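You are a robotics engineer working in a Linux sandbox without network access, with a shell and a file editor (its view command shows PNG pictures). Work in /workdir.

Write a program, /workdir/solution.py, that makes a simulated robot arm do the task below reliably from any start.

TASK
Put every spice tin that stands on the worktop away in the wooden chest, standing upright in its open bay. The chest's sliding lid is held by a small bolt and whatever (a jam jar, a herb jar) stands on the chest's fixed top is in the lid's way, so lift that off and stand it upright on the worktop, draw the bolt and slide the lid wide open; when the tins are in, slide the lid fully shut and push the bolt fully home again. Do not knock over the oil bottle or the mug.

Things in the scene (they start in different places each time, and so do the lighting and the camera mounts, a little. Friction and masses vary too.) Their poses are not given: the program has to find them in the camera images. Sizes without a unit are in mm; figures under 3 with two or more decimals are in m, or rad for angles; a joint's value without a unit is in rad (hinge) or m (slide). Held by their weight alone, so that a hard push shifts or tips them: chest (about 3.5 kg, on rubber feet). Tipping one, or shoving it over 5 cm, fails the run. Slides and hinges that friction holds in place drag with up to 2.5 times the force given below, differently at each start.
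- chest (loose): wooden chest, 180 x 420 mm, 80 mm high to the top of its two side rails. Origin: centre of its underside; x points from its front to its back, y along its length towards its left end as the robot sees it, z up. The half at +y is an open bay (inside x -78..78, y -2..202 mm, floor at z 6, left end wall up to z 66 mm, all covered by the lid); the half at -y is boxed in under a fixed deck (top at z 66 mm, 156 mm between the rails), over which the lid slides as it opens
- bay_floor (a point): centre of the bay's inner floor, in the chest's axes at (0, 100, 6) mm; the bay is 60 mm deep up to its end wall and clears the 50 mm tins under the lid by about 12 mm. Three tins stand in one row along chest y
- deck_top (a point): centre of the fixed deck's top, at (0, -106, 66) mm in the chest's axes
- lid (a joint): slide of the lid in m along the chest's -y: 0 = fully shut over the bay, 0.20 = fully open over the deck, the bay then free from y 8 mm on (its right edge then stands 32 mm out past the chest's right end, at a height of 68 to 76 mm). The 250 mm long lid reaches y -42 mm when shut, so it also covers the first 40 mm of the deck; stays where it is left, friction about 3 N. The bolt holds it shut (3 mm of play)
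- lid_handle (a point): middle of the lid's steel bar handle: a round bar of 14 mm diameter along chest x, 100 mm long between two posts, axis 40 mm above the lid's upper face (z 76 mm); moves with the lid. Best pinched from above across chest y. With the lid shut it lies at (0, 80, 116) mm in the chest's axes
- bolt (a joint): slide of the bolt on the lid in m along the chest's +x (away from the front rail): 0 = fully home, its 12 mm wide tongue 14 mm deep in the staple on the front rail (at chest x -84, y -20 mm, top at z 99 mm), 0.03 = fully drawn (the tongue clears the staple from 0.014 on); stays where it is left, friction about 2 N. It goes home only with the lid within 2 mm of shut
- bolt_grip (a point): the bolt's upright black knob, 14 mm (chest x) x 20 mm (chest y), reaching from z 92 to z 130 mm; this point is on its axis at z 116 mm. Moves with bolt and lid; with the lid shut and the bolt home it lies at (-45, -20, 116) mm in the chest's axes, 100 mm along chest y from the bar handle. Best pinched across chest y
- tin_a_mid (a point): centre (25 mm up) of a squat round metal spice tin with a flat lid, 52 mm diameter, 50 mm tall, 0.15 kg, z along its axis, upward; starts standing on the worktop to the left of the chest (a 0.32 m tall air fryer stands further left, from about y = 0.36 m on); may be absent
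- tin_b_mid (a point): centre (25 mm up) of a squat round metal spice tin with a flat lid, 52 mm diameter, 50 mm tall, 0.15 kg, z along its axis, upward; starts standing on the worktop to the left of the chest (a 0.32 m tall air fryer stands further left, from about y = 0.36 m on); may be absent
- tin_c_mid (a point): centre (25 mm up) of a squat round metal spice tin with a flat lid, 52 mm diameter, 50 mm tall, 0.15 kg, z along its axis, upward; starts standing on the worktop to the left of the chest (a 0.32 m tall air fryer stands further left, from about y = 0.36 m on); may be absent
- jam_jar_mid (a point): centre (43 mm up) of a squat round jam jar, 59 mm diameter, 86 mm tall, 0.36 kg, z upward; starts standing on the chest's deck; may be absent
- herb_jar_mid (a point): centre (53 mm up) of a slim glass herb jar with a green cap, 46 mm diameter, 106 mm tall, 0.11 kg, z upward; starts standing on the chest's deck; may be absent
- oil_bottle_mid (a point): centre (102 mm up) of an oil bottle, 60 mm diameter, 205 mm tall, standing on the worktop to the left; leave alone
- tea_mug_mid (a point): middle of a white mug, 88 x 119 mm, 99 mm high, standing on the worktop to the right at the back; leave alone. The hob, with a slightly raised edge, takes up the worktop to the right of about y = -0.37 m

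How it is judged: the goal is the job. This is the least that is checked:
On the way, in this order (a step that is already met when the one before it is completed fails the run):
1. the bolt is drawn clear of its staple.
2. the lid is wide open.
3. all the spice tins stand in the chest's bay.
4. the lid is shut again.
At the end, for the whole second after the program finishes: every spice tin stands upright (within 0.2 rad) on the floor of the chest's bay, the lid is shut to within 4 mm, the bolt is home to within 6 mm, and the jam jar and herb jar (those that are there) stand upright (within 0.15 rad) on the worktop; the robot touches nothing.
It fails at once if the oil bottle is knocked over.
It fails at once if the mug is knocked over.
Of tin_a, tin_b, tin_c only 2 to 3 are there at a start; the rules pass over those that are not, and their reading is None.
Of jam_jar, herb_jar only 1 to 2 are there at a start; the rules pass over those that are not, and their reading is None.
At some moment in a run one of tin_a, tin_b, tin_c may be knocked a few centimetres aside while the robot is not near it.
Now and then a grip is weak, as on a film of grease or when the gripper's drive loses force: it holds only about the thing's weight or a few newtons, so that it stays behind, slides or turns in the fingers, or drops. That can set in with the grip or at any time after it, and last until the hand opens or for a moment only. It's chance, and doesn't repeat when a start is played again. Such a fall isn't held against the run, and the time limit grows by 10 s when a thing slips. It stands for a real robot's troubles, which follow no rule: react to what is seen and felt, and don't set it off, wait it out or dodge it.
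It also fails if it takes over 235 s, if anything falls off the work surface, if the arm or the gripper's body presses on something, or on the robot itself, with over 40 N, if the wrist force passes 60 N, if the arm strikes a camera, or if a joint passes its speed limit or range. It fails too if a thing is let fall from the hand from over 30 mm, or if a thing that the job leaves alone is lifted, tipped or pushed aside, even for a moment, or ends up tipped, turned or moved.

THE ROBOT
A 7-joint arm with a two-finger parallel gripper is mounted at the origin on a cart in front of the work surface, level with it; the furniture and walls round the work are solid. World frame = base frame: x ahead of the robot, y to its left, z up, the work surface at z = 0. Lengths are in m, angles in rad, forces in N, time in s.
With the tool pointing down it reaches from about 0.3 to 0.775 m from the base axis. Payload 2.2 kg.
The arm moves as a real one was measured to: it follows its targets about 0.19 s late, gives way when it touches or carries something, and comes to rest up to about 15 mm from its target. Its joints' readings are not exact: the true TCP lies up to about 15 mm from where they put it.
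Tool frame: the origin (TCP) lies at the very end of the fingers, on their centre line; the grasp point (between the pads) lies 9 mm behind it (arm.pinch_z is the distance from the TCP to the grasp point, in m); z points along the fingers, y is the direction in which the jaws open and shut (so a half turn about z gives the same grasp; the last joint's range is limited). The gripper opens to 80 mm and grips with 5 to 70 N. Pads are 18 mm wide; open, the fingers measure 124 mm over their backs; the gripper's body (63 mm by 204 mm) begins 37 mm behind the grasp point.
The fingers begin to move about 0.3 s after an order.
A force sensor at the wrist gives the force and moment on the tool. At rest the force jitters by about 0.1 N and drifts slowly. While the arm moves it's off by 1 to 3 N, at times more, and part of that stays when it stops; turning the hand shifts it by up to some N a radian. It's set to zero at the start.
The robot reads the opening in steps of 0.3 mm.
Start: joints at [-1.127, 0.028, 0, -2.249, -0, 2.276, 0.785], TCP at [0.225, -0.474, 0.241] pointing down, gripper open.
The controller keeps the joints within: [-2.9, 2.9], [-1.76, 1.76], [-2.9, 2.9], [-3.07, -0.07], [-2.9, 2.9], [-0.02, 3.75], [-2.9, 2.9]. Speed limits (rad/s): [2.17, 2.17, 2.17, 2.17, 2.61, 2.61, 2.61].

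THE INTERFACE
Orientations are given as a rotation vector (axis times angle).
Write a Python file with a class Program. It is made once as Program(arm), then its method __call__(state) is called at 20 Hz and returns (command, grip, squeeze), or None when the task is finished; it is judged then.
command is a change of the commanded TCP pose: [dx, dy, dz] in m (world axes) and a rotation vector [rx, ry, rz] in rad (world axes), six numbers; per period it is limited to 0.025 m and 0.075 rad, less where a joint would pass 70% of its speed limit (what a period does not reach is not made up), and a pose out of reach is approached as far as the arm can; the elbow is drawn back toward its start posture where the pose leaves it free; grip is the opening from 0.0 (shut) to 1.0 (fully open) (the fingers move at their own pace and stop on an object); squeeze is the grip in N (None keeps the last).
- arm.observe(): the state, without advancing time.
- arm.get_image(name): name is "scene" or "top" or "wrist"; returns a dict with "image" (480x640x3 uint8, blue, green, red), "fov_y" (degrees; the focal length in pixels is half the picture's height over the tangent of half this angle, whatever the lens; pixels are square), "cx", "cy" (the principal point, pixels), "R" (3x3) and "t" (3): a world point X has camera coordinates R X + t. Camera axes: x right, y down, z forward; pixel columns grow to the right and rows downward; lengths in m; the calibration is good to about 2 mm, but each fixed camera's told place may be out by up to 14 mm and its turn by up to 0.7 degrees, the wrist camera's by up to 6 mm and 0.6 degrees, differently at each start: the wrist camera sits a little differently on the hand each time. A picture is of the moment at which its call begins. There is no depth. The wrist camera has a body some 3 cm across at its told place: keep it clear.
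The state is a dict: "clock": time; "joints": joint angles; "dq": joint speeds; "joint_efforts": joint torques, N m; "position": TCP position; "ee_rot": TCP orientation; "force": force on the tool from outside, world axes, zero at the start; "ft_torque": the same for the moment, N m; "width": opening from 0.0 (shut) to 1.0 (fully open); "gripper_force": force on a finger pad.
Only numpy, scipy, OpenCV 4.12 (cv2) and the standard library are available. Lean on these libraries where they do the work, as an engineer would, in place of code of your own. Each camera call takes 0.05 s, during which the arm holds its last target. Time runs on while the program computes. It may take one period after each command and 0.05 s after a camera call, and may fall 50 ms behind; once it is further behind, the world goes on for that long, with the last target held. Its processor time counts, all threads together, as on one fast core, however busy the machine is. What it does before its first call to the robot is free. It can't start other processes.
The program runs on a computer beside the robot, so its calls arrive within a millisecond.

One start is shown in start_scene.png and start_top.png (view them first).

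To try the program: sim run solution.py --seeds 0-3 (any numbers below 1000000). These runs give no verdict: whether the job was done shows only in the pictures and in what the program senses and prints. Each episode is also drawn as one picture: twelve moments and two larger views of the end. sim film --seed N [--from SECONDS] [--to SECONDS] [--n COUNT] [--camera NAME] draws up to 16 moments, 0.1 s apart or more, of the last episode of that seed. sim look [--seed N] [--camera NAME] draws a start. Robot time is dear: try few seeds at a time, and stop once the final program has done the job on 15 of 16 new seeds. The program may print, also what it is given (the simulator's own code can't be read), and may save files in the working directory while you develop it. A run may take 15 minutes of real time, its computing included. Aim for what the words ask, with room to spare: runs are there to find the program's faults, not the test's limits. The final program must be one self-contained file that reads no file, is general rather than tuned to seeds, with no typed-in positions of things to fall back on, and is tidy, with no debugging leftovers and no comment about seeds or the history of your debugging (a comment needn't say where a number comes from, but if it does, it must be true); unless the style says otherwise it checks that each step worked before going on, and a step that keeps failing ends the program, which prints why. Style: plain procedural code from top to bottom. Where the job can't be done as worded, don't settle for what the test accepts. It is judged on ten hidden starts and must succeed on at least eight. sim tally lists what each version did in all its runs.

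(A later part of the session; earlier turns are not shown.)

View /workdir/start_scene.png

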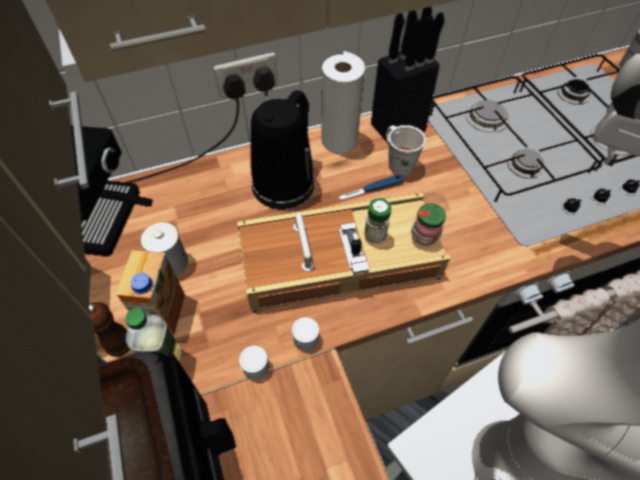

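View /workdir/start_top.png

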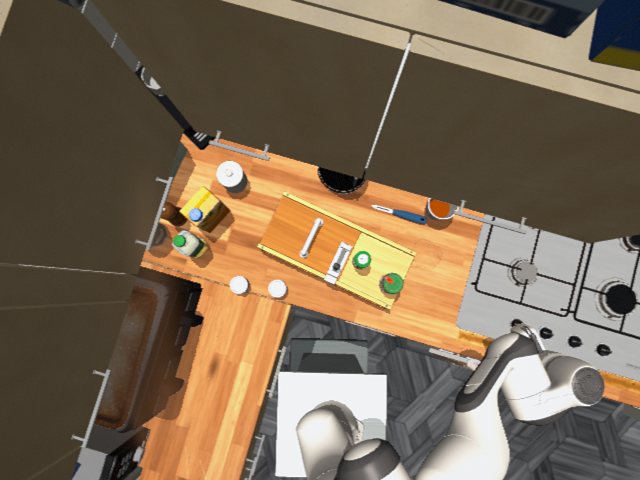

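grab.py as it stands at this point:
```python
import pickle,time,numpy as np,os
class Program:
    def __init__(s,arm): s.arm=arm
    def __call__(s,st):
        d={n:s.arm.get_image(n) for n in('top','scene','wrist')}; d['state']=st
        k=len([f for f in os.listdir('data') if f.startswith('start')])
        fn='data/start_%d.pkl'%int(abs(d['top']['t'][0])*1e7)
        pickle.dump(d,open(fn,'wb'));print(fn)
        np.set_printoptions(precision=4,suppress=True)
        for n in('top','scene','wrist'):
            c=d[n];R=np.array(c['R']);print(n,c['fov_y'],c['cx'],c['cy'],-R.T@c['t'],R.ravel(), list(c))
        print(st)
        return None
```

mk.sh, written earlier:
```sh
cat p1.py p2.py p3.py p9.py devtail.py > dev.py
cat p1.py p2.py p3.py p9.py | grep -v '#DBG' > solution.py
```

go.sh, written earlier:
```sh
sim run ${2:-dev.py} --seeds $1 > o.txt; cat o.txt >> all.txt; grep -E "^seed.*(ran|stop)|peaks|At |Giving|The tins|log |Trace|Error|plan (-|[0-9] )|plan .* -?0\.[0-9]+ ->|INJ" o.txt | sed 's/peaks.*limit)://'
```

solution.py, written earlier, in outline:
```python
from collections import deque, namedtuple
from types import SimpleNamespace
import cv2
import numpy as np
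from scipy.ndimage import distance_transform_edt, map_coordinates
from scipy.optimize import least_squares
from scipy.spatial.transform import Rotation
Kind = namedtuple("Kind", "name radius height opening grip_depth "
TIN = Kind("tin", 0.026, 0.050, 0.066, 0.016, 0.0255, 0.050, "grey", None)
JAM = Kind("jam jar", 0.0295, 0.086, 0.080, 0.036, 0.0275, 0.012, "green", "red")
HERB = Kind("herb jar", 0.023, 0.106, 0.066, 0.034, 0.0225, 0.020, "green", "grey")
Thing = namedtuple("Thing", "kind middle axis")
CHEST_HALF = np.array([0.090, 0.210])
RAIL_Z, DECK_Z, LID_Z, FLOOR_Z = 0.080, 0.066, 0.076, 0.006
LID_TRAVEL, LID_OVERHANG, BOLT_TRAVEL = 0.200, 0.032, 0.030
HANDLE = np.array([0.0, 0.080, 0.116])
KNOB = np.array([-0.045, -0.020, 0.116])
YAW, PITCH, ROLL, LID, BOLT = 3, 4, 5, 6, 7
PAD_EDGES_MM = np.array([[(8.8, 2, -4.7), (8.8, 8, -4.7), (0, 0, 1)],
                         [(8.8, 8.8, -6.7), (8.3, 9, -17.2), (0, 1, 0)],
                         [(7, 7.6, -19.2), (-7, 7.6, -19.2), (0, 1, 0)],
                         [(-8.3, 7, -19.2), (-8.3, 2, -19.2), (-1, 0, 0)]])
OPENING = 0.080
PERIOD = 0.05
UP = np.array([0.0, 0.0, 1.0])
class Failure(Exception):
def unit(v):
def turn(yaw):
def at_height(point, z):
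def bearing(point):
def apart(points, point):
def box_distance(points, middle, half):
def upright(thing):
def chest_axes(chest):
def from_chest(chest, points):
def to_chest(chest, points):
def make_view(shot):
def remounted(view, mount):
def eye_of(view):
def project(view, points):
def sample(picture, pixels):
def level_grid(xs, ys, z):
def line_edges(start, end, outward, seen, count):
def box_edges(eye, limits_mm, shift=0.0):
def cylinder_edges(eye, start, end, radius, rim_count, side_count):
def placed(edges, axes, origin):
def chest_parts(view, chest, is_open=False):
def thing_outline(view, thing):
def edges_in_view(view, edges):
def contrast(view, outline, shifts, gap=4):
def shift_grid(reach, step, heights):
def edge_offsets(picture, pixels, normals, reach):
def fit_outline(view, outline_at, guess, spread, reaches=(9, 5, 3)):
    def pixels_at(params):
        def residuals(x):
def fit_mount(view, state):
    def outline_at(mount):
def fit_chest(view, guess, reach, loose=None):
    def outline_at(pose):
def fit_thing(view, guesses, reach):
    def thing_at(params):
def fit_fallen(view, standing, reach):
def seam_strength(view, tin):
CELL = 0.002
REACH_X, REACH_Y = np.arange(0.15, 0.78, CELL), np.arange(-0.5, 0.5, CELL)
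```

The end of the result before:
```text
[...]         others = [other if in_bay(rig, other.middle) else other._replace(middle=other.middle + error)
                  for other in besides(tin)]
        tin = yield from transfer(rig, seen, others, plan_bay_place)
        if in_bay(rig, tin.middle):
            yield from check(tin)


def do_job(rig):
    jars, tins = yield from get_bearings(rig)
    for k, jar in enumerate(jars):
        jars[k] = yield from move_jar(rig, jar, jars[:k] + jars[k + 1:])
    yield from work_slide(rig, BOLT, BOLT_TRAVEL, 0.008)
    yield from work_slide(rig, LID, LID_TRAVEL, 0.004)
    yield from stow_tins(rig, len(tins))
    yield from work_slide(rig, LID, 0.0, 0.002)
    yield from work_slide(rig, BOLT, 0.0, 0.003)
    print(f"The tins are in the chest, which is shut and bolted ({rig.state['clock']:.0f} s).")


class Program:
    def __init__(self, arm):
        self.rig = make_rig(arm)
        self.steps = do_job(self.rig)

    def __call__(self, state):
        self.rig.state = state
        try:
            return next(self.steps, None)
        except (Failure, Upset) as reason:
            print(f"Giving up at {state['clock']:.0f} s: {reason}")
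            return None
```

```bash
cd /workdir; sim run grab.py --seeds 100-139 >/dev/null; cat > t13.py <<'E'
from solution import *
import pickle,glob
np.set_printoptions(precision=2,suppress=True,linewidth=200)
ims=[]
for f in sorted(glob.glob('data/start_*.pkl')):
    d=pickle.load(open(f,'rb'));m,q=fit_mount(make_view(d['wrist']),d['state']);v=make_view(d['top']);rig=SimpleNamespace(chest=find_chest(v))
    rig.chest_from_top=rig.chest.copy();rig.chest[2]=.08;v=aligned(rig,v)
    grid=level_grid(REACH_X,REACH_Y,.05);px=project(v,grid);metal=(sample(v.saturation,px)<.25)&(sample(v.value,px)>60)
    disc=ring_mean(metal,0,.023);ar=ring_mean(sample(v.wood,px),.029,.037);sc=np.where(disc>.9,disc+ar,0)
    tins=tins_in(rig,v);ok=(grid[...,1]<.385)&(to_chest(rig.chest,grid)[...,1]>0)&(apart(grid,np.zeros(2))<.7);ts=[];sat=0
    for t in tins:n=apart(grid,t.middle);ts.append(sc[n<.042].max());ok&=n>.042;sat=max(sat,sample(v.saturation,px)[n<.018].mean())
    jars=jars_on_deck(rig,v);k=np.unravel_index((sc*ok).argmax(),sc.shape)
    print((m*1e3).round(1),round(q,2),rig.chest[[0,1,3]],np.array(ts),'sat %.2f false %.2f'%(sat,(sc*ok).max()),grid[k][:2],[j.kind.name[0] for j in jars])
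    im=d['top']['image'].copy()
    for t in tins+jars:cv2.putText(im,t.kind.name[0],tuple((project(v,t.middle)+(-4,22)).astype(int)),0,.5,(255,0,0),2)
    ims.append(im[180:330,190:430])
cv2.imwrite('a.png',np.vstack([np.hstack(ims[i*8:i*8+8]) for i in range(5)]))
E
python3 t13.py
```

View /workdir/a.png

```text
[ 5.6 -1.8 -1.4 -7. ] 1.0 [ 0.51  0.02 -0.43] [2.   1.99 1.99] sat 0.02 false 1.50 [0.34 0.13] ['h', 'j']
[ 1.5 -1.1 -2.5 -1.1] 0.78 [ 0.51 -0.04 -0.33] [2.   1.99 1.99] sat 0.01 false 1.53 [0.32 0.1 ] ['j']
[-2.  -2.2  1.2  3.6] 1.0 [ 0.51 -0.05 -0.28] [2.   1.99 1.99] sat 0.01 false 1.50 [0.32 0.09] ['h']
[ 6.3 -2.2 -1.3  9.4] 1.0 [ 0.5  -0.02 -0.34] [2.   1.99 1.98] sat 0.00 false 1.50 [0.32 0.08] ['j', 'h']
[ 4.1 -3.9 -3.1 -3.1] 0.91 [ 0.5  -0.03 -0.3 ] [2.   2.   1.99] sat 0.03 false 1.50 [0.31 0.1 ] ['h', 'j']
[-1.7  0.2  2.1  1.4] 1.0 [ 0.5  -0.03 -0.21] [2. 2.] sat 0.02 false 1.49 [0.31 0.1 ] ['h']
[ 1.   1.8 -1.4 -3.1] 1.0 [ 0.51 -0.03 -0.24] [2. 2.] sat 0.00 false 1.50 [0.32 0.1 ] ['h']
[-1.   2.3 -1.4  6.5] 0.98 [ 0.5  -0.02 -0.38] [2.   1.99] sat 0.02 false 1.50 [0.33 0.09] ['h', 'j']
[ 0.7  2.9 -2.1 -1. ] 0.86 [ 0.47 -0.02 -0.39] [2.   1.99] sat 0.05 false 1.51 [0.3 0.1] ['j', 'h']
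[-1.1 -1.2  5.3 -1. ] 1.0 [ 0.48 -0.02 -0.2 ] [2. 2. 2.] sat 0.11 false 1.46 [0.31 0.09] ['h']
[-6.1 -3.2 -1.5 -0.2] 1.0 [ 0.51 -0.01 -0.21] [2. 2. 2.] sat 0.01 false 1.49 [0.32 0.1 ] ['h', 'j']
[-2.2 -5.9 -0.4  7.5] 1.0 [ 0.49  0.01 -0.22] [2. 2. 2.] sat 0.02 false 1.47 [0.31 0.11] ['j']
[ 0.7  0.1  3.4 -0.9] 1.0 [ 0.49 -0.04 -0.26] [2.   1.99 1.99] sat 0.01 false 1.49 [0.3  0.09] ['h', 'j']
[-1.  -2.4  1.5  9.2] 1.0 [ 0.51  0.   -0.38] [2.   1.99] sat 0.01 false 1.50 [0.32 0.11] ['h', 'j']
[-1.5  0.2  0.7  1.5] 1.0 [ 0.5  -0.01 -0.38] [2.   1.99 1.99] sat 0.00 false 1.50 [0.32 0.1 ] ['j']
[0.3 2.6 0.1 6.6] 1.0 [ 0.51 -0.03 -0.41] [2. 2. 2.] sat 0.04 false 1.48 [0.31 0.08] ['j']
[ 1.1 -5.8 -1.6  7. ] 1.0 [ 0.5  -0.02 -0.29] [2.   1.99] sat 0.00 false 1.50 [0.34 0.11] ['h', 'j']
[-4.  -3.5  1.8 -1.7] 1.0 [ 0.52 -0.01 -0.21] [2.   1.99 1.99] sat 0.00 false 1.50 [0.33 0.12] ['j']
[0.2 2.  3.8 4.3] 1.0 [ 0.51 -0.02 -0.34] [1.99 1.98 1.98] sat 0.00 false 1.50 [0.32 0.1 ] ['j', 'h']
[ 1.9 -0.2  3.5  4.6] 1.0 [ 0.49 -0.03 -0.31] [2.   2.   1.99] sat 0.02 false 1.48 [0.3 0.1] ['h']
[-0.1  0.5 -2.1 -2. ] 1.0 [ 0.52 -0.02 -0.37] [2.   1.99 1.99] sat 0.07 false 1.50 [0.33 0.12] ['h', 'j']
[-1.6 -3.6  0.7 -3.1] 1.0 [ 0.5  -0.01 -0.39] [2.   1.99 1.99] sat 0.02 false 1.49 [0.32 0.1 ] ['h', 'j']
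[ 5.6  1.5  1.5 -3.3] 1.0 [ 0.49  0.01 -0.4 ] [2.   1.99] sat 0.00 false 1.50 [0.32 0.11] ['h']
[-3.  -4.6  1.5  9. ] 1.0 [ 0.51 -0.03 -0.25] [2. 2. 2.] sat 0.06 false 1.49 [0.32 0.08] ['h', 'j']
[ 4.4 -5.  -1.5  6.3] 1.0 [ 0.51 -0.02 -0.39] [2.   1.98] sat 0.00 false 1.50 [0.32 0.11] ['h']
[ 3.  -1.1 -2.4 -0.2] 1.0 [ 0.51 -0.02 -0.35] [2. 2.] sat 0.03 false 1.50 [0.33 0.1 ] ['j', 'j']
[ 3.  -1.4 -1.1  2.8] 1.0 [ 0.49 -0.02 -0.33] [2.   1.99 1.99] sat 0.01 false 1.48 [0.31 0.09] ['j']
[ 2.  -1.4  1.9 -7.8] 1.0 [ 0.51 -0.03 -0.23] [1.99 1.98] sat 0.01 false 1.52 [0.32 0.09] ['j', 'h']
[ 0.6 -4.6  5.   3.1] 0.94 [ 0.5  -0.01 -0.24] [2. 2.] sat 0.02 false 1.49 [0.31 0.1 ] ['j', 'h']
[3.5 1.2 0.6 5. ] 1.0 [ 0.5  -0.   -0.23] [2.   1.99 1.99] sat 0.00 false 1.50 [0.32 0.13] ['h']
[ 2.3  4.9 -1.4  9. ] 1.0 [ 0.51  0.01 -0.39] [1.99 1.98 1.97] sat 0.00 false 1.50 [0.32 0.12] ['j']
[ 0.9 -4.5  4.4  3.5] 1.0 [ 0.49  0.01 -0.22] [2.   1.99 1.97] sat 0.03 false 1.53 [0.31 0.11] ['j']
[ 0.8 -3.9 -3.2  3.8] 1.0 [ 0.5  -0.   -0.37] [2.   1.99] sat 0.03 false 1.49 [0.33 0.11] ['j']
[ 1.6  1.  -0.3 -6.3] 0.88 [ 0.49 -0.04 -0.28] [2.   1.99] sat 0.10 false 1.48 [0.32 0.09] ['j', 'h']
[-0.9  2.1 -0.8  2.5] 1.0 [ 0.49 -0.03 -0.32] [2.   1.99] sat 0.01 false 1.52 [0.31 0.11] ['j']
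[-1.1 -0.   2.6 -5.4] 1.0 [ 0.5  -0.02 -0.22] [2.   1.99 1.99] sat 0.01 false 1.51 [0.33 0.11] ['j']
[ 2.8 -6.2 -0.9  5.5] 1.0 [ 0.5  -0.02 -0.28] [2.   1.99] sat 0.01 false 1.49 [0.31 0.11] ['h', 'j']
[ 0.7  2.1  2.9 -6.4] 1.0 [ 0.53 -0.01 -0.28] [2.   1.99 1.99] sat 0.02 false 1.52 [0.34 0.1 ] ['h', 'j']
[ 3.8 -1.5 -1.6 -4.9] 1.0 [ 0.5   0.01 -0.41] [1.99 1.99] sat 0.05 false 1.50 [0.33 0.12] ['h']
[-0.2 -4.5  4.3  1.7] 1.0 [ 0.51 -0.   -0.35] [2.   1.99] sat 0.01 false 1.49 [0.34 0.11] ['h']
```

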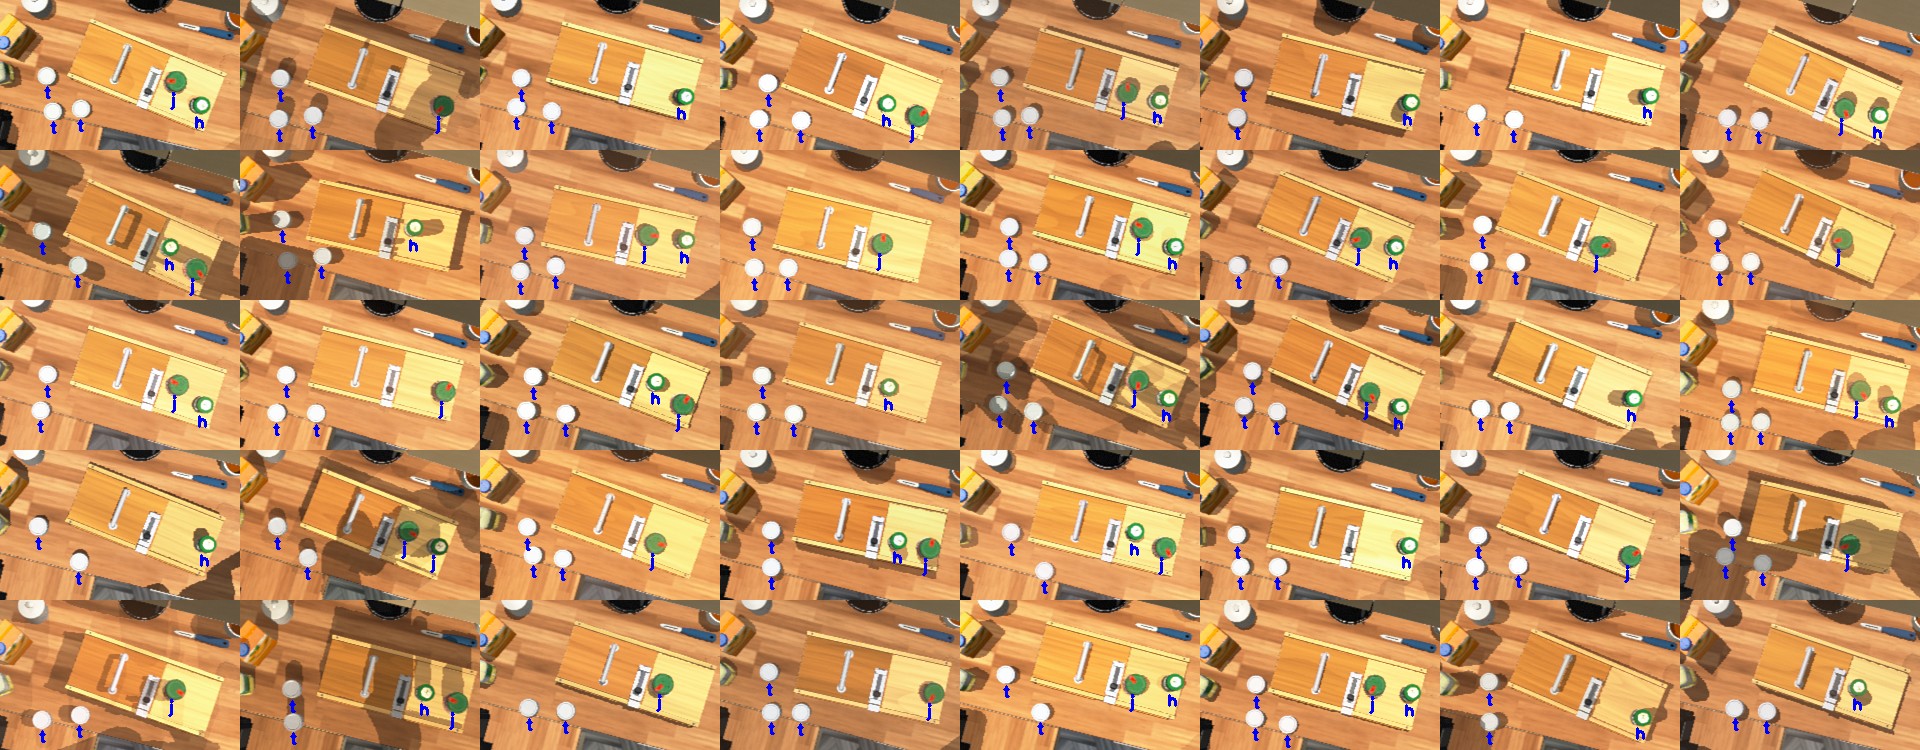

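```bash
cd /workdir && sh mk.sh && cat p1.py && cat t13.py go.sh
```

```bash
cd /workdir && cat p2.py; head -c 20000 p3.py
```

```bash
cd /workdir && tail -c +20001 p3.py; cat p9.py
```

```text
"""Put the spice tins away in the chest with the sliding lid.

The top camera finds things roughly.  Before each grasp the wrist camera, calibrated on the
finger pads, measures the thing afresh by fitting its outline, which cancels the arm's own errors.
Every motion is a generator that yields one command per period; do_job() lists the steps.
Units are m, rad, N and s unless a name ends in _MM.
"""
from collections import deque, namedtuple
from types import SimpleNamespace

import cv2
import numpy as np
from scipy.ndimage import distance_transform_edt, map_coordinates
from scipy.optimize import least_squares
from scipy.spatial.transform import Rotation

cv2.setNumThreads(1)

# ---------------------------------------------------------------- sizes

# A thing's "mark" is the cylinder at its top that stands out best: a jar's cap, or a whole tin.
Kind = namedtuple("Kind", "name radius height opening grip_depth "
                          "mark_radius mark_height mark_cue body_cue")
TIN = Kind("tin", 0.026, 0.050, 0.066, 0.016, 0.0255, 0.050, "grey", None)
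JAM = Kind("jam jar", 0.0295, 0.086, 0.080, 0.036, 0.0275, 0.012, "green", "red")
HERB = Kind("herb jar", 0.023, 0.106, 0.066, 0.034, 0.0225, 0.020, "green", "grey")
Thing = namedtuple("Thing", "kind middle axis")

CHEST_HALF = np.array([0.090, 0.210])
RAIL_Z, DECK_Z, LID_Z, FLOOR_Z = 0.080, 0.066, 0.076, 0.006
LID_TRAVEL, LID_OVERHANG, BOLT_TRAVEL = 0.200, 0.032, 0.030
HANDLE = np.array([0.0, 0.080, 0.116])
KNOB = np.array([-0.045, -0.020, 0.116])
# A chest pose is a vector: x, y, z, then these.
YAW, PITCH, ROLL, LID, BOLT = 3, 4, 5, 6, 7

# Edges of the dark pad on the finger at +y, from the middle of its tip: start, end, outward.
PAD_EDGES_MM = np.array([[(8.8, 2, -4.7), (8.8, 8, -4.7), (0, 0, 1)],
                         [(8.8, 8.8, -6.7), (8.3, 9, -17.2), (0, 1, 0)],
                         [(7, 7.6, -19.2), (-7, 7.6, -19.2), (0, 1, 0)],
                         [(-8.3, 7, -19.2), (-8.3, 2, -19.2), (-1, 0, 0)]])
OPENING = 0.080
PERIOD = 0.05
UP = np.array([0.0, 0.0, 1.0])


class Failure(Exception):
    """A step that cannot be done; ends the program."""


# ---------------------------------------------------------------- geometry

def unit(v):
    return v / (np.linalg.norm(v, axis=-1, keepdims=True) + 1e-12)


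def turn(yaw):
    return Rotation.from_rotvec(yaw * UP).as_matrix()


def at_height(point, z):
    return np.array([point[0], point[1], z])


def bearing(point):
    return np.arctan2(point[1], point[0])


def apart(points, point):
    return np.linalg.norm(points[..., :2] - point[:2], axis=-1)


def box_distance(points, middle, half):
    """Level distance from a box, negative inside it."""
    beyond = abs(points[..., :2] - middle) - half
    return np.linalg.norm(np.maximum(beyond, 0), axis=-1) + np.minimum(beyond.max(axis=-1), 0)


def upright(thing):
    return thing.axis[2] > 0.5


def chest_axes(chest):
    return Rotation.from_euler("ZYX", chest[YAW:ROLL + 1]).as_matrix()


def from_chest(chest, points):
    """The pose holds the middle of the rails' top, so that a tilt leaves that level in place."""
    return (np.asarray(points) - RAIL_Z * UP) @ chest_axes(chest).T + chest[:3]


def to_chest(chest, points):
    return (np.asarray(points) - chest[:3]) @ chest_axes(chest) + RAIL_Z * UP


# ---------------------------------------------------------------- pictures

def make_view(shot):
    """A camera model, and colour maps that shadows hardly affect, in which an edge steps by 1."""
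    focal = 240 / np.tan(np.radians(shot["fov_y"]) / 2)
    b, g, r = cv2.split(cv2.GaussianBlur(shot["image"].astype(np.float32), (3, 3), 0))
    value = np.maximum(np.maximum(r, g), b) + 5
    saturation = (value - 5 - np.minimum(np.minimum(r, g), b)) / value
    yellowness = np.clip((g - b) / np.maximum(r - b, 0.25 * value), 0, 0.9)
    paleness = 5 * np.clip(g / (r + 1), 0.5, 0.86)
    glare = 22 * (1 - value / 260)  # from the wood; it reddens dark colours
    cues = {"dark": -1.3 * np.log(value),
            "grey": np.clip((0.45 - saturation) / 0.35, 0, 1),
            "green": np.clip((g - np.maximum(r - glare, b)) / value * 5, 0, 1),
            "red": -4 * yellowness, "pale": paleness, "orange": -paleness}
    return SimpleNamespace(K=np.array([[focal, 0, shot["cx"]], [0, focal, shot["cy"]], [0, 0, 1]]),
                           R=np.array(shot["R"]), t=np.array(shot["t"]), cues=cues,
                           value=value, saturation=saturation,
                           wood=((saturation > 0.27) & (r >= g) & (g > b)).astype(np.float32))


def remounted(view, mount):
    """The view with its camera shifted by mount[:3] and rolled by mount[3]."""
    roll = turn(mount[3])
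    return SimpleNamespace(**{**vars(view), "R": roll @ view.R, "t": roll @ view.t + mount[:3]})


def eye_of(view):
    return -view.R.T @ view.t


def project(view, points):
    rays = (points @ view.R.T + view.t) @ view.K.T
    return rays[..., :2] / np.maximum(rays[..., 2:], 1e-3)


def sample(picture, pixels):
    return cv2.remap(picture, pixels.astype(np.float32), None, cv2.INTER_LINEAR,
                     borderMode=cv2.BORDER_REPLICATE)


def level_grid(xs, ys, z):
    return np.stack(np.meshgrid(xs, ys, [z], indexing="ij"), axis=-1)[:, :, 0]


# ---------------------------------------------------------------- outlines
# An outline is a list of (cue, edges).  Edges are rows of: point, tangent, outward direction,
# and whether the point lies on the silhouette.

def line_edges(start, end, outward, seen, count):
    rows = np.empty((count, 10))
    rows[:, :3] = start + ((np.arange(count) + 1) / (count + 1))[:, None] * (end - start)
    rows[:, 3:6], rows[:, 6:9], rows[:, 9] = end - start, outward, seen
    return rows


def box_edges(eye, limits_mm, shift=0.0):
    corners = np.reshape(limits_mm, (3, 2)).T / 1000 + shift
    facing = [eye < corners[0], eye > corners[1]]
    rows = []
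    for along, a, b in ((0, 1, 2), (1, 0, 2), (2, 0, 1)):
        count = int(np.sqrt(limits_mm[2 * along + 1] - limits_mm[2 * along]) * 1.3)
        for i, j in ((0, 0), (0, 1), (1, 0), (1, 1)) if count > 3 else ():
            ends, outward = corners.copy(), np.zeros(3)
            ends[:, a], ends[:, b] = corners[i, a], corners[j, b]
            outward[a], outward[b] = 2 * i - 1, 2 * j - 1
            rows.append(line_edges(*ends, outward, facing[i][a] != facing[j][b], count))
    return np.vstack(rows)


def cylinder_edges(eye, start, end, radius, rim_count, side_count):
    axis = unit(end - start)
    across = (eye - start) - axis * (axis @ (eye - start))
    u = unit(across)
    v = np.cross(axis, u)
    graze = min(radius / np.linalg.norm(across), 1.0)
    rows = []
    for side in (-1, 1):
        out = graze * u + side * np.sqrt(1 - graze ** 2) * v
        rows.append(line_edges(start + radius * out, end + radius * out, out, graze < 0.9,
                               side_count))
    angle = np.linspace(0, 2 * np.pi, rim_count, endpoint=False)[:, None]
    radial, tangent = np.cos(angle) * u + np.sin(angle) * v, np.cos(angle) * v - np.sin(angle) * u
    for centre, out in ((start, -axis), (end, axis)):
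        seen = (np.cos(angle) > graze) != (out @ (eye - centre) > 0)
        rows.append(np.hstack([centre + radius * radial, tangent, radial + out, seen]))
    return np.vstack(rows)


def placed(edges, axes, origin):
    return np.hstack([edges[:, :3] @ axes.T + origin, edges[:, 3:6] @ axes.T,
                      edges[:, 6:9] @ axes.T, edges[:, 9:]])


def chest_parts(view, chest, is_open=False):
    """The outlines of the chest's body, of its lid and of the bolt's knob."""
    eye = to_chest(chest, eye_of(view))
    lid = np.array([0, -chest[LID], 0])
    half_bar = np.array([0.040, 0, 0])
    screws = np.array([(x, y, RAIL_Z) for x in (-0.084, 0.084) for y in (-0.197, 0.197)])
    walls = [(78, 90, -210, 210, 74, 79), (-90, -78, -210, 210, 74, 79)]
    walls += [(-78, 78, 202, 210, 60, 66)] * is_open
    rim = np.vstack([box_edges(eye, wall) for wall in walls])
    outer = np.sum(rim[:, :2] * rim[:, 6:8], axis=1) > 0
    body = [("pale", rim[outer]), ("grey", box_edges(eye, (-91, -77, -35, -5, 80, 99)))]
    body += [("grey", cylinder_edges(eye, s, s + 0.0005 * UP, 0.003, 8, 0)) for s in screws]
    cover = [("orange", box_edges(eye, (-77, 77, -42, 208, 68, 76), lid)),
             ("grey", box_edges(eye, (-60, 26, -36.5, -3.5, 76, 78), lid)),
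             ("grey", cylinder_edges(eye, HANDLE + lid - half_bar, HANDLE + lid + half_bar,
                                     0.007, 0, 14))]
    block = box_edges(eye, (-51.5, -38.5, -29.5, -10.5, 92, 129.5), lid + [chest[BOLT], 0, 0])
    knob = [("dark", block[block[:, 2] > 0.1])]
    axes, origin = chest_axes(chest), from_chest(chest, np.zeros(3))
    return [[(cue, placed(edges, axes, origin)) for cue, edges in part]
            for part in (body, cover, knob)]


def thing_outline(view, thing):
    kind, middle, axis = thing
    eye, top = eye_of(view), middle + axis * kind.height / 2
    neck, sides = top - axis * kind.mark_height, int(kind.mark_height * 200)
    outline = [(kind.mark_cue, cylinder_edges(eye, neck, top, kind.mark_radius, 48, sides))]
    if kind.body_cue and not upright(thing):
        base = top - axis * kind.height
        outline.append((kind.body_cue, cylinder_edges(eye, base, neck, kind.mark_radius, 0, 16)))
    return outline


# ---------------------------------------------------------------- fitting outlines to a picture

def edges_in_view(view, edges):
    """Pixels, outward normals in the picture, and which of the points can be seen."""
    pixels = project(view, edges[:, :3])
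    tangent = unit(project(view, edges[:, :3] + 1e-3 * unit(edges[:, 3:6])) - pixels)
    outward = project(view, edges[:, :3] + 1e-3 * edges[:, 6:9]) - pixels
    normals = unit(outward - tangent * np.sum(outward * tangent, axis=1, keepdims=True))
    return pixels, normals, (edges[:, 9] > 0) & np.all((pixels > 3) & (pixels < (636, 476)), axis=1)


def contrast(view, outline, shifts, gap=4):
    """The contrast across the outline at each of the shifts."""
    score = np.zeros(len(shifts))
    for cue, edges in outline:
        edges = edges[edges[:, 9] > 0]
        normals = edges_in_view(view, edges)[1]
        pixels = project(view, edges[:, :3] + shifts[:, None])
        step = (sample(view.cues[cue], pixels - gap * normals)
                - sample(view.cues[cue], pixels + gap * normals))
        score += np.clip(step, -0.3, 1).sum(axis=1)
    return score


def shift_grid(reach, step, heights):
    span = np.arange(-reach, reach + step / 2, step)
    return np.vstack([level_grid(span, span, z).reshape(-1, 3) for z in heights])


def edge_offsets(picture, pixels, normals, reach):
    """How far along each normal the picture falls most steeply, and whether that is an edge."""
    steps = np.arange(-reach - 1, reach + 2)[:, None]
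    profile = sample(picture, pixels[:, None] + steps * normals[:, None])
    fall = profile[:, :-2] - profile[:, 2:]
    peak = np.clip(fall.argmax(axis=1), 1, 2 * reach - 1)
    a, b, c = (fall[np.arange(len(fall)), peak + k] for k in (-1, 0, 1))
    return peak - reach + np.clip((a - c) / np.minimum(2 * (a - 2 * b + c), -1e-6), -1, 1), b > 0.2


def fit_outline(view, outline_at, guess, spread, reaches=(9, 5, 3)):
    """Refine the parameters of outline_at(); also gives the share of the outline that matches."""
    def pixels_at(params):
        return project(view, np.vstack([edges[:, :3] for _, edges in outline_at(params)]))

    spread, start = np.array(spread), pixels_at(guess)
    flow = np.stack([(pixels_at(guess + step / 100) - start) * 100 for step in np.diag(spread)], -1)
    change = np.zeros(len(spread))
    for reach in reaches:
        rows, offsets, visible = [], [], 0
        for cue, edges in outline_at(guess + spread * change):
            pixels, normals, seen = edges_in_view(view, edges)
            offset, found = edge_offsets(view.cues[cue], pixels, normals, reach)
            rows.append(normals)
            offsets.append(np.where(seen & found, offset, np.nan))
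            visible += seen.sum()
        offsets = np.concatenate(offsets)
        used = np.isfinite(offsets)
        slope = np.einsum("ni,nik->nk", np.vstack(rows), flow)[used]
        wanted, scale = offsets[used] + slope @ change, reach / 3

        def residuals(x):
            miss = (slope @ x - wanted) / scale
            return np.r_[scale * np.sign(miss) * np.sqrt(np.log1p(miss ** 2)), x]

        change = least_squares(residuals, change, method="lm", xtol=1e-4, ftol=1e-4).x
    return guess + spread * change, np.sum(abs(slope @ change - wanted) < 2) / max(visible, 20)


def fit_mount(view, state):
    """The error of the wrist camera's told pose, from where the finger pads appear."""
    hand = Rotation.from_rotvec(state["ee_rot"]).as_matrix()
    tip = np.array([0, state["width"] * OPENING / 2, 0])
    pads = np.vstack([line_edges((a / 1000 + tip) * side, (b / 1000 + tip) * side, out * side, 1, 8)
                      for a, b, out in PAD_EDGES_MM for side in ((1, 1, 1), (1, -1, 1))])
    pads = placed(placed(pads, hand, state["position"]), view.R, view.t)

    def outline_at(mount):
        return [("dark", placed(placed(pads, turn(mount[3]), mount[:3]), view.R.T, eye_of(view)))]

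    shifts = shift_grid(0.009, 0.00075, np.arange(-0.008, 0.009, 0.002))
    shift = shifts[contrast(view, outline_at(np.zeros(4)), shifts @ view.R, gap=2.5).argmax()]
    return fit_outline(view, outline_at, np.r_[shift, 0], [0.005, 0.005, 0.005, 0.01], (4, 3))


def fit_chest(view, guess, reach, loose=None):
    """The chest's pose within `reach` of the guess; the joint `loose` may be anywhere."""
    is_open = bool(guess[LID] > LID_TRAVEL / 2)
    spread = [0.005, 0.005, 0.005, 0.01, 0.01, 0.01]
    spread += [0.005 if joint == loose else 1e-5 for joint in (LID, BOLT)]

    def outline_at(pose):
        return sum(chest_parts(view, pose, is_open), [])

    shifts = shift_grid(reach, 0.003, np.linspace(-0.4, 0.4, 5) * reach)
    start = guess.copy()
    start[:3] += shifts[contrast(view, outline_at(guess), shifts, gap=5).argmax()]
    fits = [fit_outline(view, outline_at, start, spread, (12, 7, 5, 3))]
    if loose:
        start, axes = fits[0][0].copy(), chest_axes(guess)
        _, cover, knob = chest_parts(view, start)
        outline, direction, travel = {LID: (cover, -axes[:, 1], LID_TRAVEL),
                                      BOLT: (knob, axes[:, 0], BOLT_TRAVEL)}[loose]
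        moves = np.arange(0, travel + 0.001, 0.001) - start[loose]
        move = moves[contrast(view, outline, moves[:, None] * direction, gap=3).argmax()]
        if abs(move) > 0.002:
            start[loose] += move
            fits.append(fit_outline(view, outline_at, start, spread))
    return max(fits, key=lambda fit: fit[1])


def fit_thing(view, guesses, reach):
    """The best fit within `reach` of any of the guesses at a thing, and how well it matches."""
    # The outline of a lying jar tells its distance badly, so fallen things keep their height.
    heights, z_spread = ((-0.008, 0, 0.008), 0.005) if upright(guesses[0]) else ((0,), 0.0002)
    shifts = shift_grid(reach, max(reach / 15, 0.002), heights)
    shifts = shifts[np.hypot(shifts[:, 0], shifts[:, 1]) <= reach]
    scores = np.array([contrast(view, thing_outline(view, guess), shifts) for guess in guesses])
    which, where = np.unravel_index(scores.argmax(), scores.shape)
    kind, middle, axis = guesses[which]

    def thing_at(params):
        return Thing(kind, params[:3], turn(params[3]) @ axis)

    params, match = fit_outline(view, lambda params: thing_outline(view, thing_at(params)),
                                np.r_[middle + shifts[where], 0], [0.01, 0.01, z_spread, 0.2])
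    return thing_at(params), match


def fit_fallen(view, standing, reach):
    """Fit a thing lying on its side with its mark where the standing one was thought to be."""
    kind = standing.kind
    mark = standing.middle + (kind.radius - kind.height / 2) * UP
    to_mark = (kind.height - kind.mark_height) / 2
    axes = [turn(heading)[:, 0] for heading in np.arange(0, np.pi, np.pi / 18)]
    thing, match = fit_thing(view, [Thing(kind, mark - to_mark * a, a) for a in axes], reach)
    end_for_end = Thing(kind, thing.middle + 2 * to_mark * thing.axis, -thing.axis)
    if kind is TIN:
        return max(thing, end_for_end, key=lambda tin: seam_strength(view, tin)), match
    return max((fit_thing(view, [way], 0.008) for way in (thing, end_for_end)), key=lambda f: f[1])


def seam_strength(view, tin):
    """How clearly the seam of a tin's lid shows near the end that its axis points to."""
    side = unit(np.cross(tin.axis, eye_of(view) - tin.middle))
    angle = np.linspace(-0.7, 0.7, 15)[:, None]
    arc = TIN.mark_radius * (np.cos(angle) * np.cross(side, tin.axis) + np.sin(angle) * side)
    along = np.arange(0.003, 0.019, 0.0005)[:, None, None] * tin.axis
    shade = sample(view.cues["dark"], project(view, tin.middle + along + arc))
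    return np.median(abs(shade[:-6] + shade[6:] - 2 * shade[3:-3]).max(axis=0))


# ---------------------------------------------------------------- finding things from above

CELL = 0.002
REACH_X, REACH_Y = np.arange(0.15, 0.78, CELL), np.arange(-0.5, 0.5, CELL)


def ring_mean(plan, inner, outer):
    span = np.arange(-int(outer / CELL), int(outer / CELL) + 1) * CELL
    distance = np.hypot(*np.meshgrid(span, span))
    kernel = ((distance >= inner) & (distance <= outer)).astype(np.float32)
    return cv2.filter2D(plan.astype(np.float32), -1, kernel / kernel.sum())


def peaks(score, grid, least, apart):
    score, found = score.copy(), []
    while score.max() > least:
        found.append(grid[np.unravel_index(score.argmax(), score.shape)])
        score[np.linalg.norm(grid - found[-1], axis=-1) < apart] = -np.inf
    return found


def find_chest(view):
    """Match a sketch of the shut chest's colour saturation to the picture."""
    cell_mm = 4
    sketch = np.full((52, 112), 0.6, np.float32)
    for x0, x1, y0, y1, saturation in ((-90, 90, -210, 210, 0.4), (-78, 78, -42, 208, 0.75),
                                       (-58, 58, 72, 88, 0.1), (-90, 28, -36, -4, 0.1)):
        sketch[26 + round(x0 / cell_mm):26 + round(x1 / cell_mm),
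               56 + round(y0 / cell_mm):56 + round(y1 / cell_mm)] = saturation
    grid = level_grid(REACH_X[::2], REACH_Y[::2], RAIL_Z)
    middle = grid.mean(axis=(0, 1))
    best, pose = 0.5, None
    for yaw in np.arange(-0.8, 0.8, 0.02):
        turned = (grid - middle) @ turn(yaw).T + middle
        plan = sample(view.saturation, project(view, turned))
        _, score, _, (j, i) = cv2.minMaxLoc(cv2.matchTemplate(plan, sketch, cv2.TM_CCOEFF_NORMED))
        if score > best:
            centre = turned[i:i + 52, j:j + 112].mean(axis=(0, 1))
            best, pose = score, np.r_[centre, yaw, 0, 0, 0, 0]
    if pose is None:
        raise Failure("the chest is not to be seen")
    return fit_outline(view, lambda chest: sum(chest_parts(view, chest), []), pose,
                       [0.01, 0.01, 0.01, 0.03, 1e-5, 1e-5, 1e-5, 1e-5], (3, 2))[0]


def find_tins(view):
    """Tops of the tins: grey discs with wood around them."""
    grid = level_grid(REACH_X, REACH_Y, TIN.height)
    pixels = project(view, grid)
    metal = (sample(view.saturation, pixels) < 0.25) & (sample(view.value, pixels) > 60)
    disc = ring_mean(metal, 0, 0.023)
    around = ring_mean(sample(view.wood, pixels), 0.029, 0.037)
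    return peaks(np.where(disc > 0.9, disc + around, 0), grid, 1.55, 0.042)


def find_clutter(view, z):
    """A map, drawn at height z, of what has not the worktop's colour, and one of what is black."""
    pixels = project(view, level_grid(REACH_X, REACH_Y, z))
    wood = sample(view.wood, pixels) > 0.5
    saturation, red, value = (sample(picture, pixels)
                              for picture in (view.saturation, view.cues["red"], view.value))
    black = value < 0.27 * np.median(value[wood])
    other = (black | ~wood | (abs(saturation - np.median(saturation[wood])) > 0.11)
             | (abs(red - np.median(red[wood])) > 1))
    return [cv2.morphologyEx(cv2.medianBlur(mask.astype(np.uint8), 5), cv2.MORPH_OPEN,
                             np.ones((7, 7))) > 0 for mask in (other, black)]


def find_caps(view, z):
    """Where the green caps are, if they are at height z, and whether each has a white label."""
    grid = level_grid(REACH_X, REACH_Y, z)
    pixels = project(view, grid)
    green = (sample(view.cues["green"], pixels) > 0.5).astype(np.uint8)
    white = ring_mean(sample(view.saturation, pixels) < 0.25, 0, 0.010)
    caps = []
    for contour in cv2.findContours(green, cv2.RETR_EXTERNAL, cv2.CHAIN_APPROX_NONE)[0]:
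        (j, i), radius = cv2.minEnclosingCircle(contour)
        if 0.010 < radius * CELL < 0.045:
            caps.append((grid[round(i), round(j)], white[round(i), round(j)] > 0.4))
    return caps
from solution import *
import pickle,glob
np.set_printoptions(precision=2,suppress=True,linewidth=200)
ims=[]
for f in sorted(glob.glob('data/start_*.pkl')):
    d=pickle.load(open(f,'rb'));m,q=fit_mount(make_view(d['wrist']),d['state']);v=make_view(d['top']);rig=SimpleNamespace(chest=find_chest(v))
    rig.chest_from_top=rig.chest.copy();rig.chest[2]=.08;v=aligned(rig,v)
    grid=level_grid(REACH_X,REACH_Y,.05);px=project(v,grid);metal=(sample(v.saturation,px)<.25)&(sample(v.value,px)>60)
    disc=ring_mean(metal,0,.023);ar=ring_mean(sample(v.wood,px),.029,.037);sc=np.where(disc>.9,disc+ar,0)
    tins=tins_in(rig,v);ok=(grid[...,1]<.385)&(to_chest(rig.chest,grid)[...,1]>0)&(apart(grid,np.zeros(2))<.7);ts=[];sat=0
    for t in tins:n=apart(grid,t.middle);ts.append(sc[n<.042].max());ok&=n>.042;sat=max(sat,sample(v.saturation,px)[n<.018].mean())
    jars=jars_on_deck(rig,v);k=np.unravel_index((sc*ok).argmax(),sc.shape)
    print((m*1e3).round(1),round(q,2),rig.chest[[0,1,3]],np.array(ts),'sat %.2f false %.2f'%(sat,(sc*ok).max()),grid[k][:2],[j.kind.name[0] for j in jars])
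    im=d['top']['image'].copy()
    for t in tins+jars:cv2.putText(im,t.kind.name[0],tuple((project(v,t.middle)+(-4,22)).astype(int)),0,.5,(255,0,0),2)
    ims.append(im[180:330,190:430])
cv2.imwrite('a.png',np.vstack([np.hstack(ims[i*8:i*8+8]) for i in range(5)]))
sim run ${2:-dev.py} --seeds $1 > o.txt; cat o.txt >> all.txt; grep -E "^seed.*(ran|stop)|peaks|At |Giving|The tins|log |Trace|Error|plan (-|[0-9] )|plan .* -?0\.[0-9]+ ->|INJ" o.txt | sed 's/peaks.*limit)://'
```

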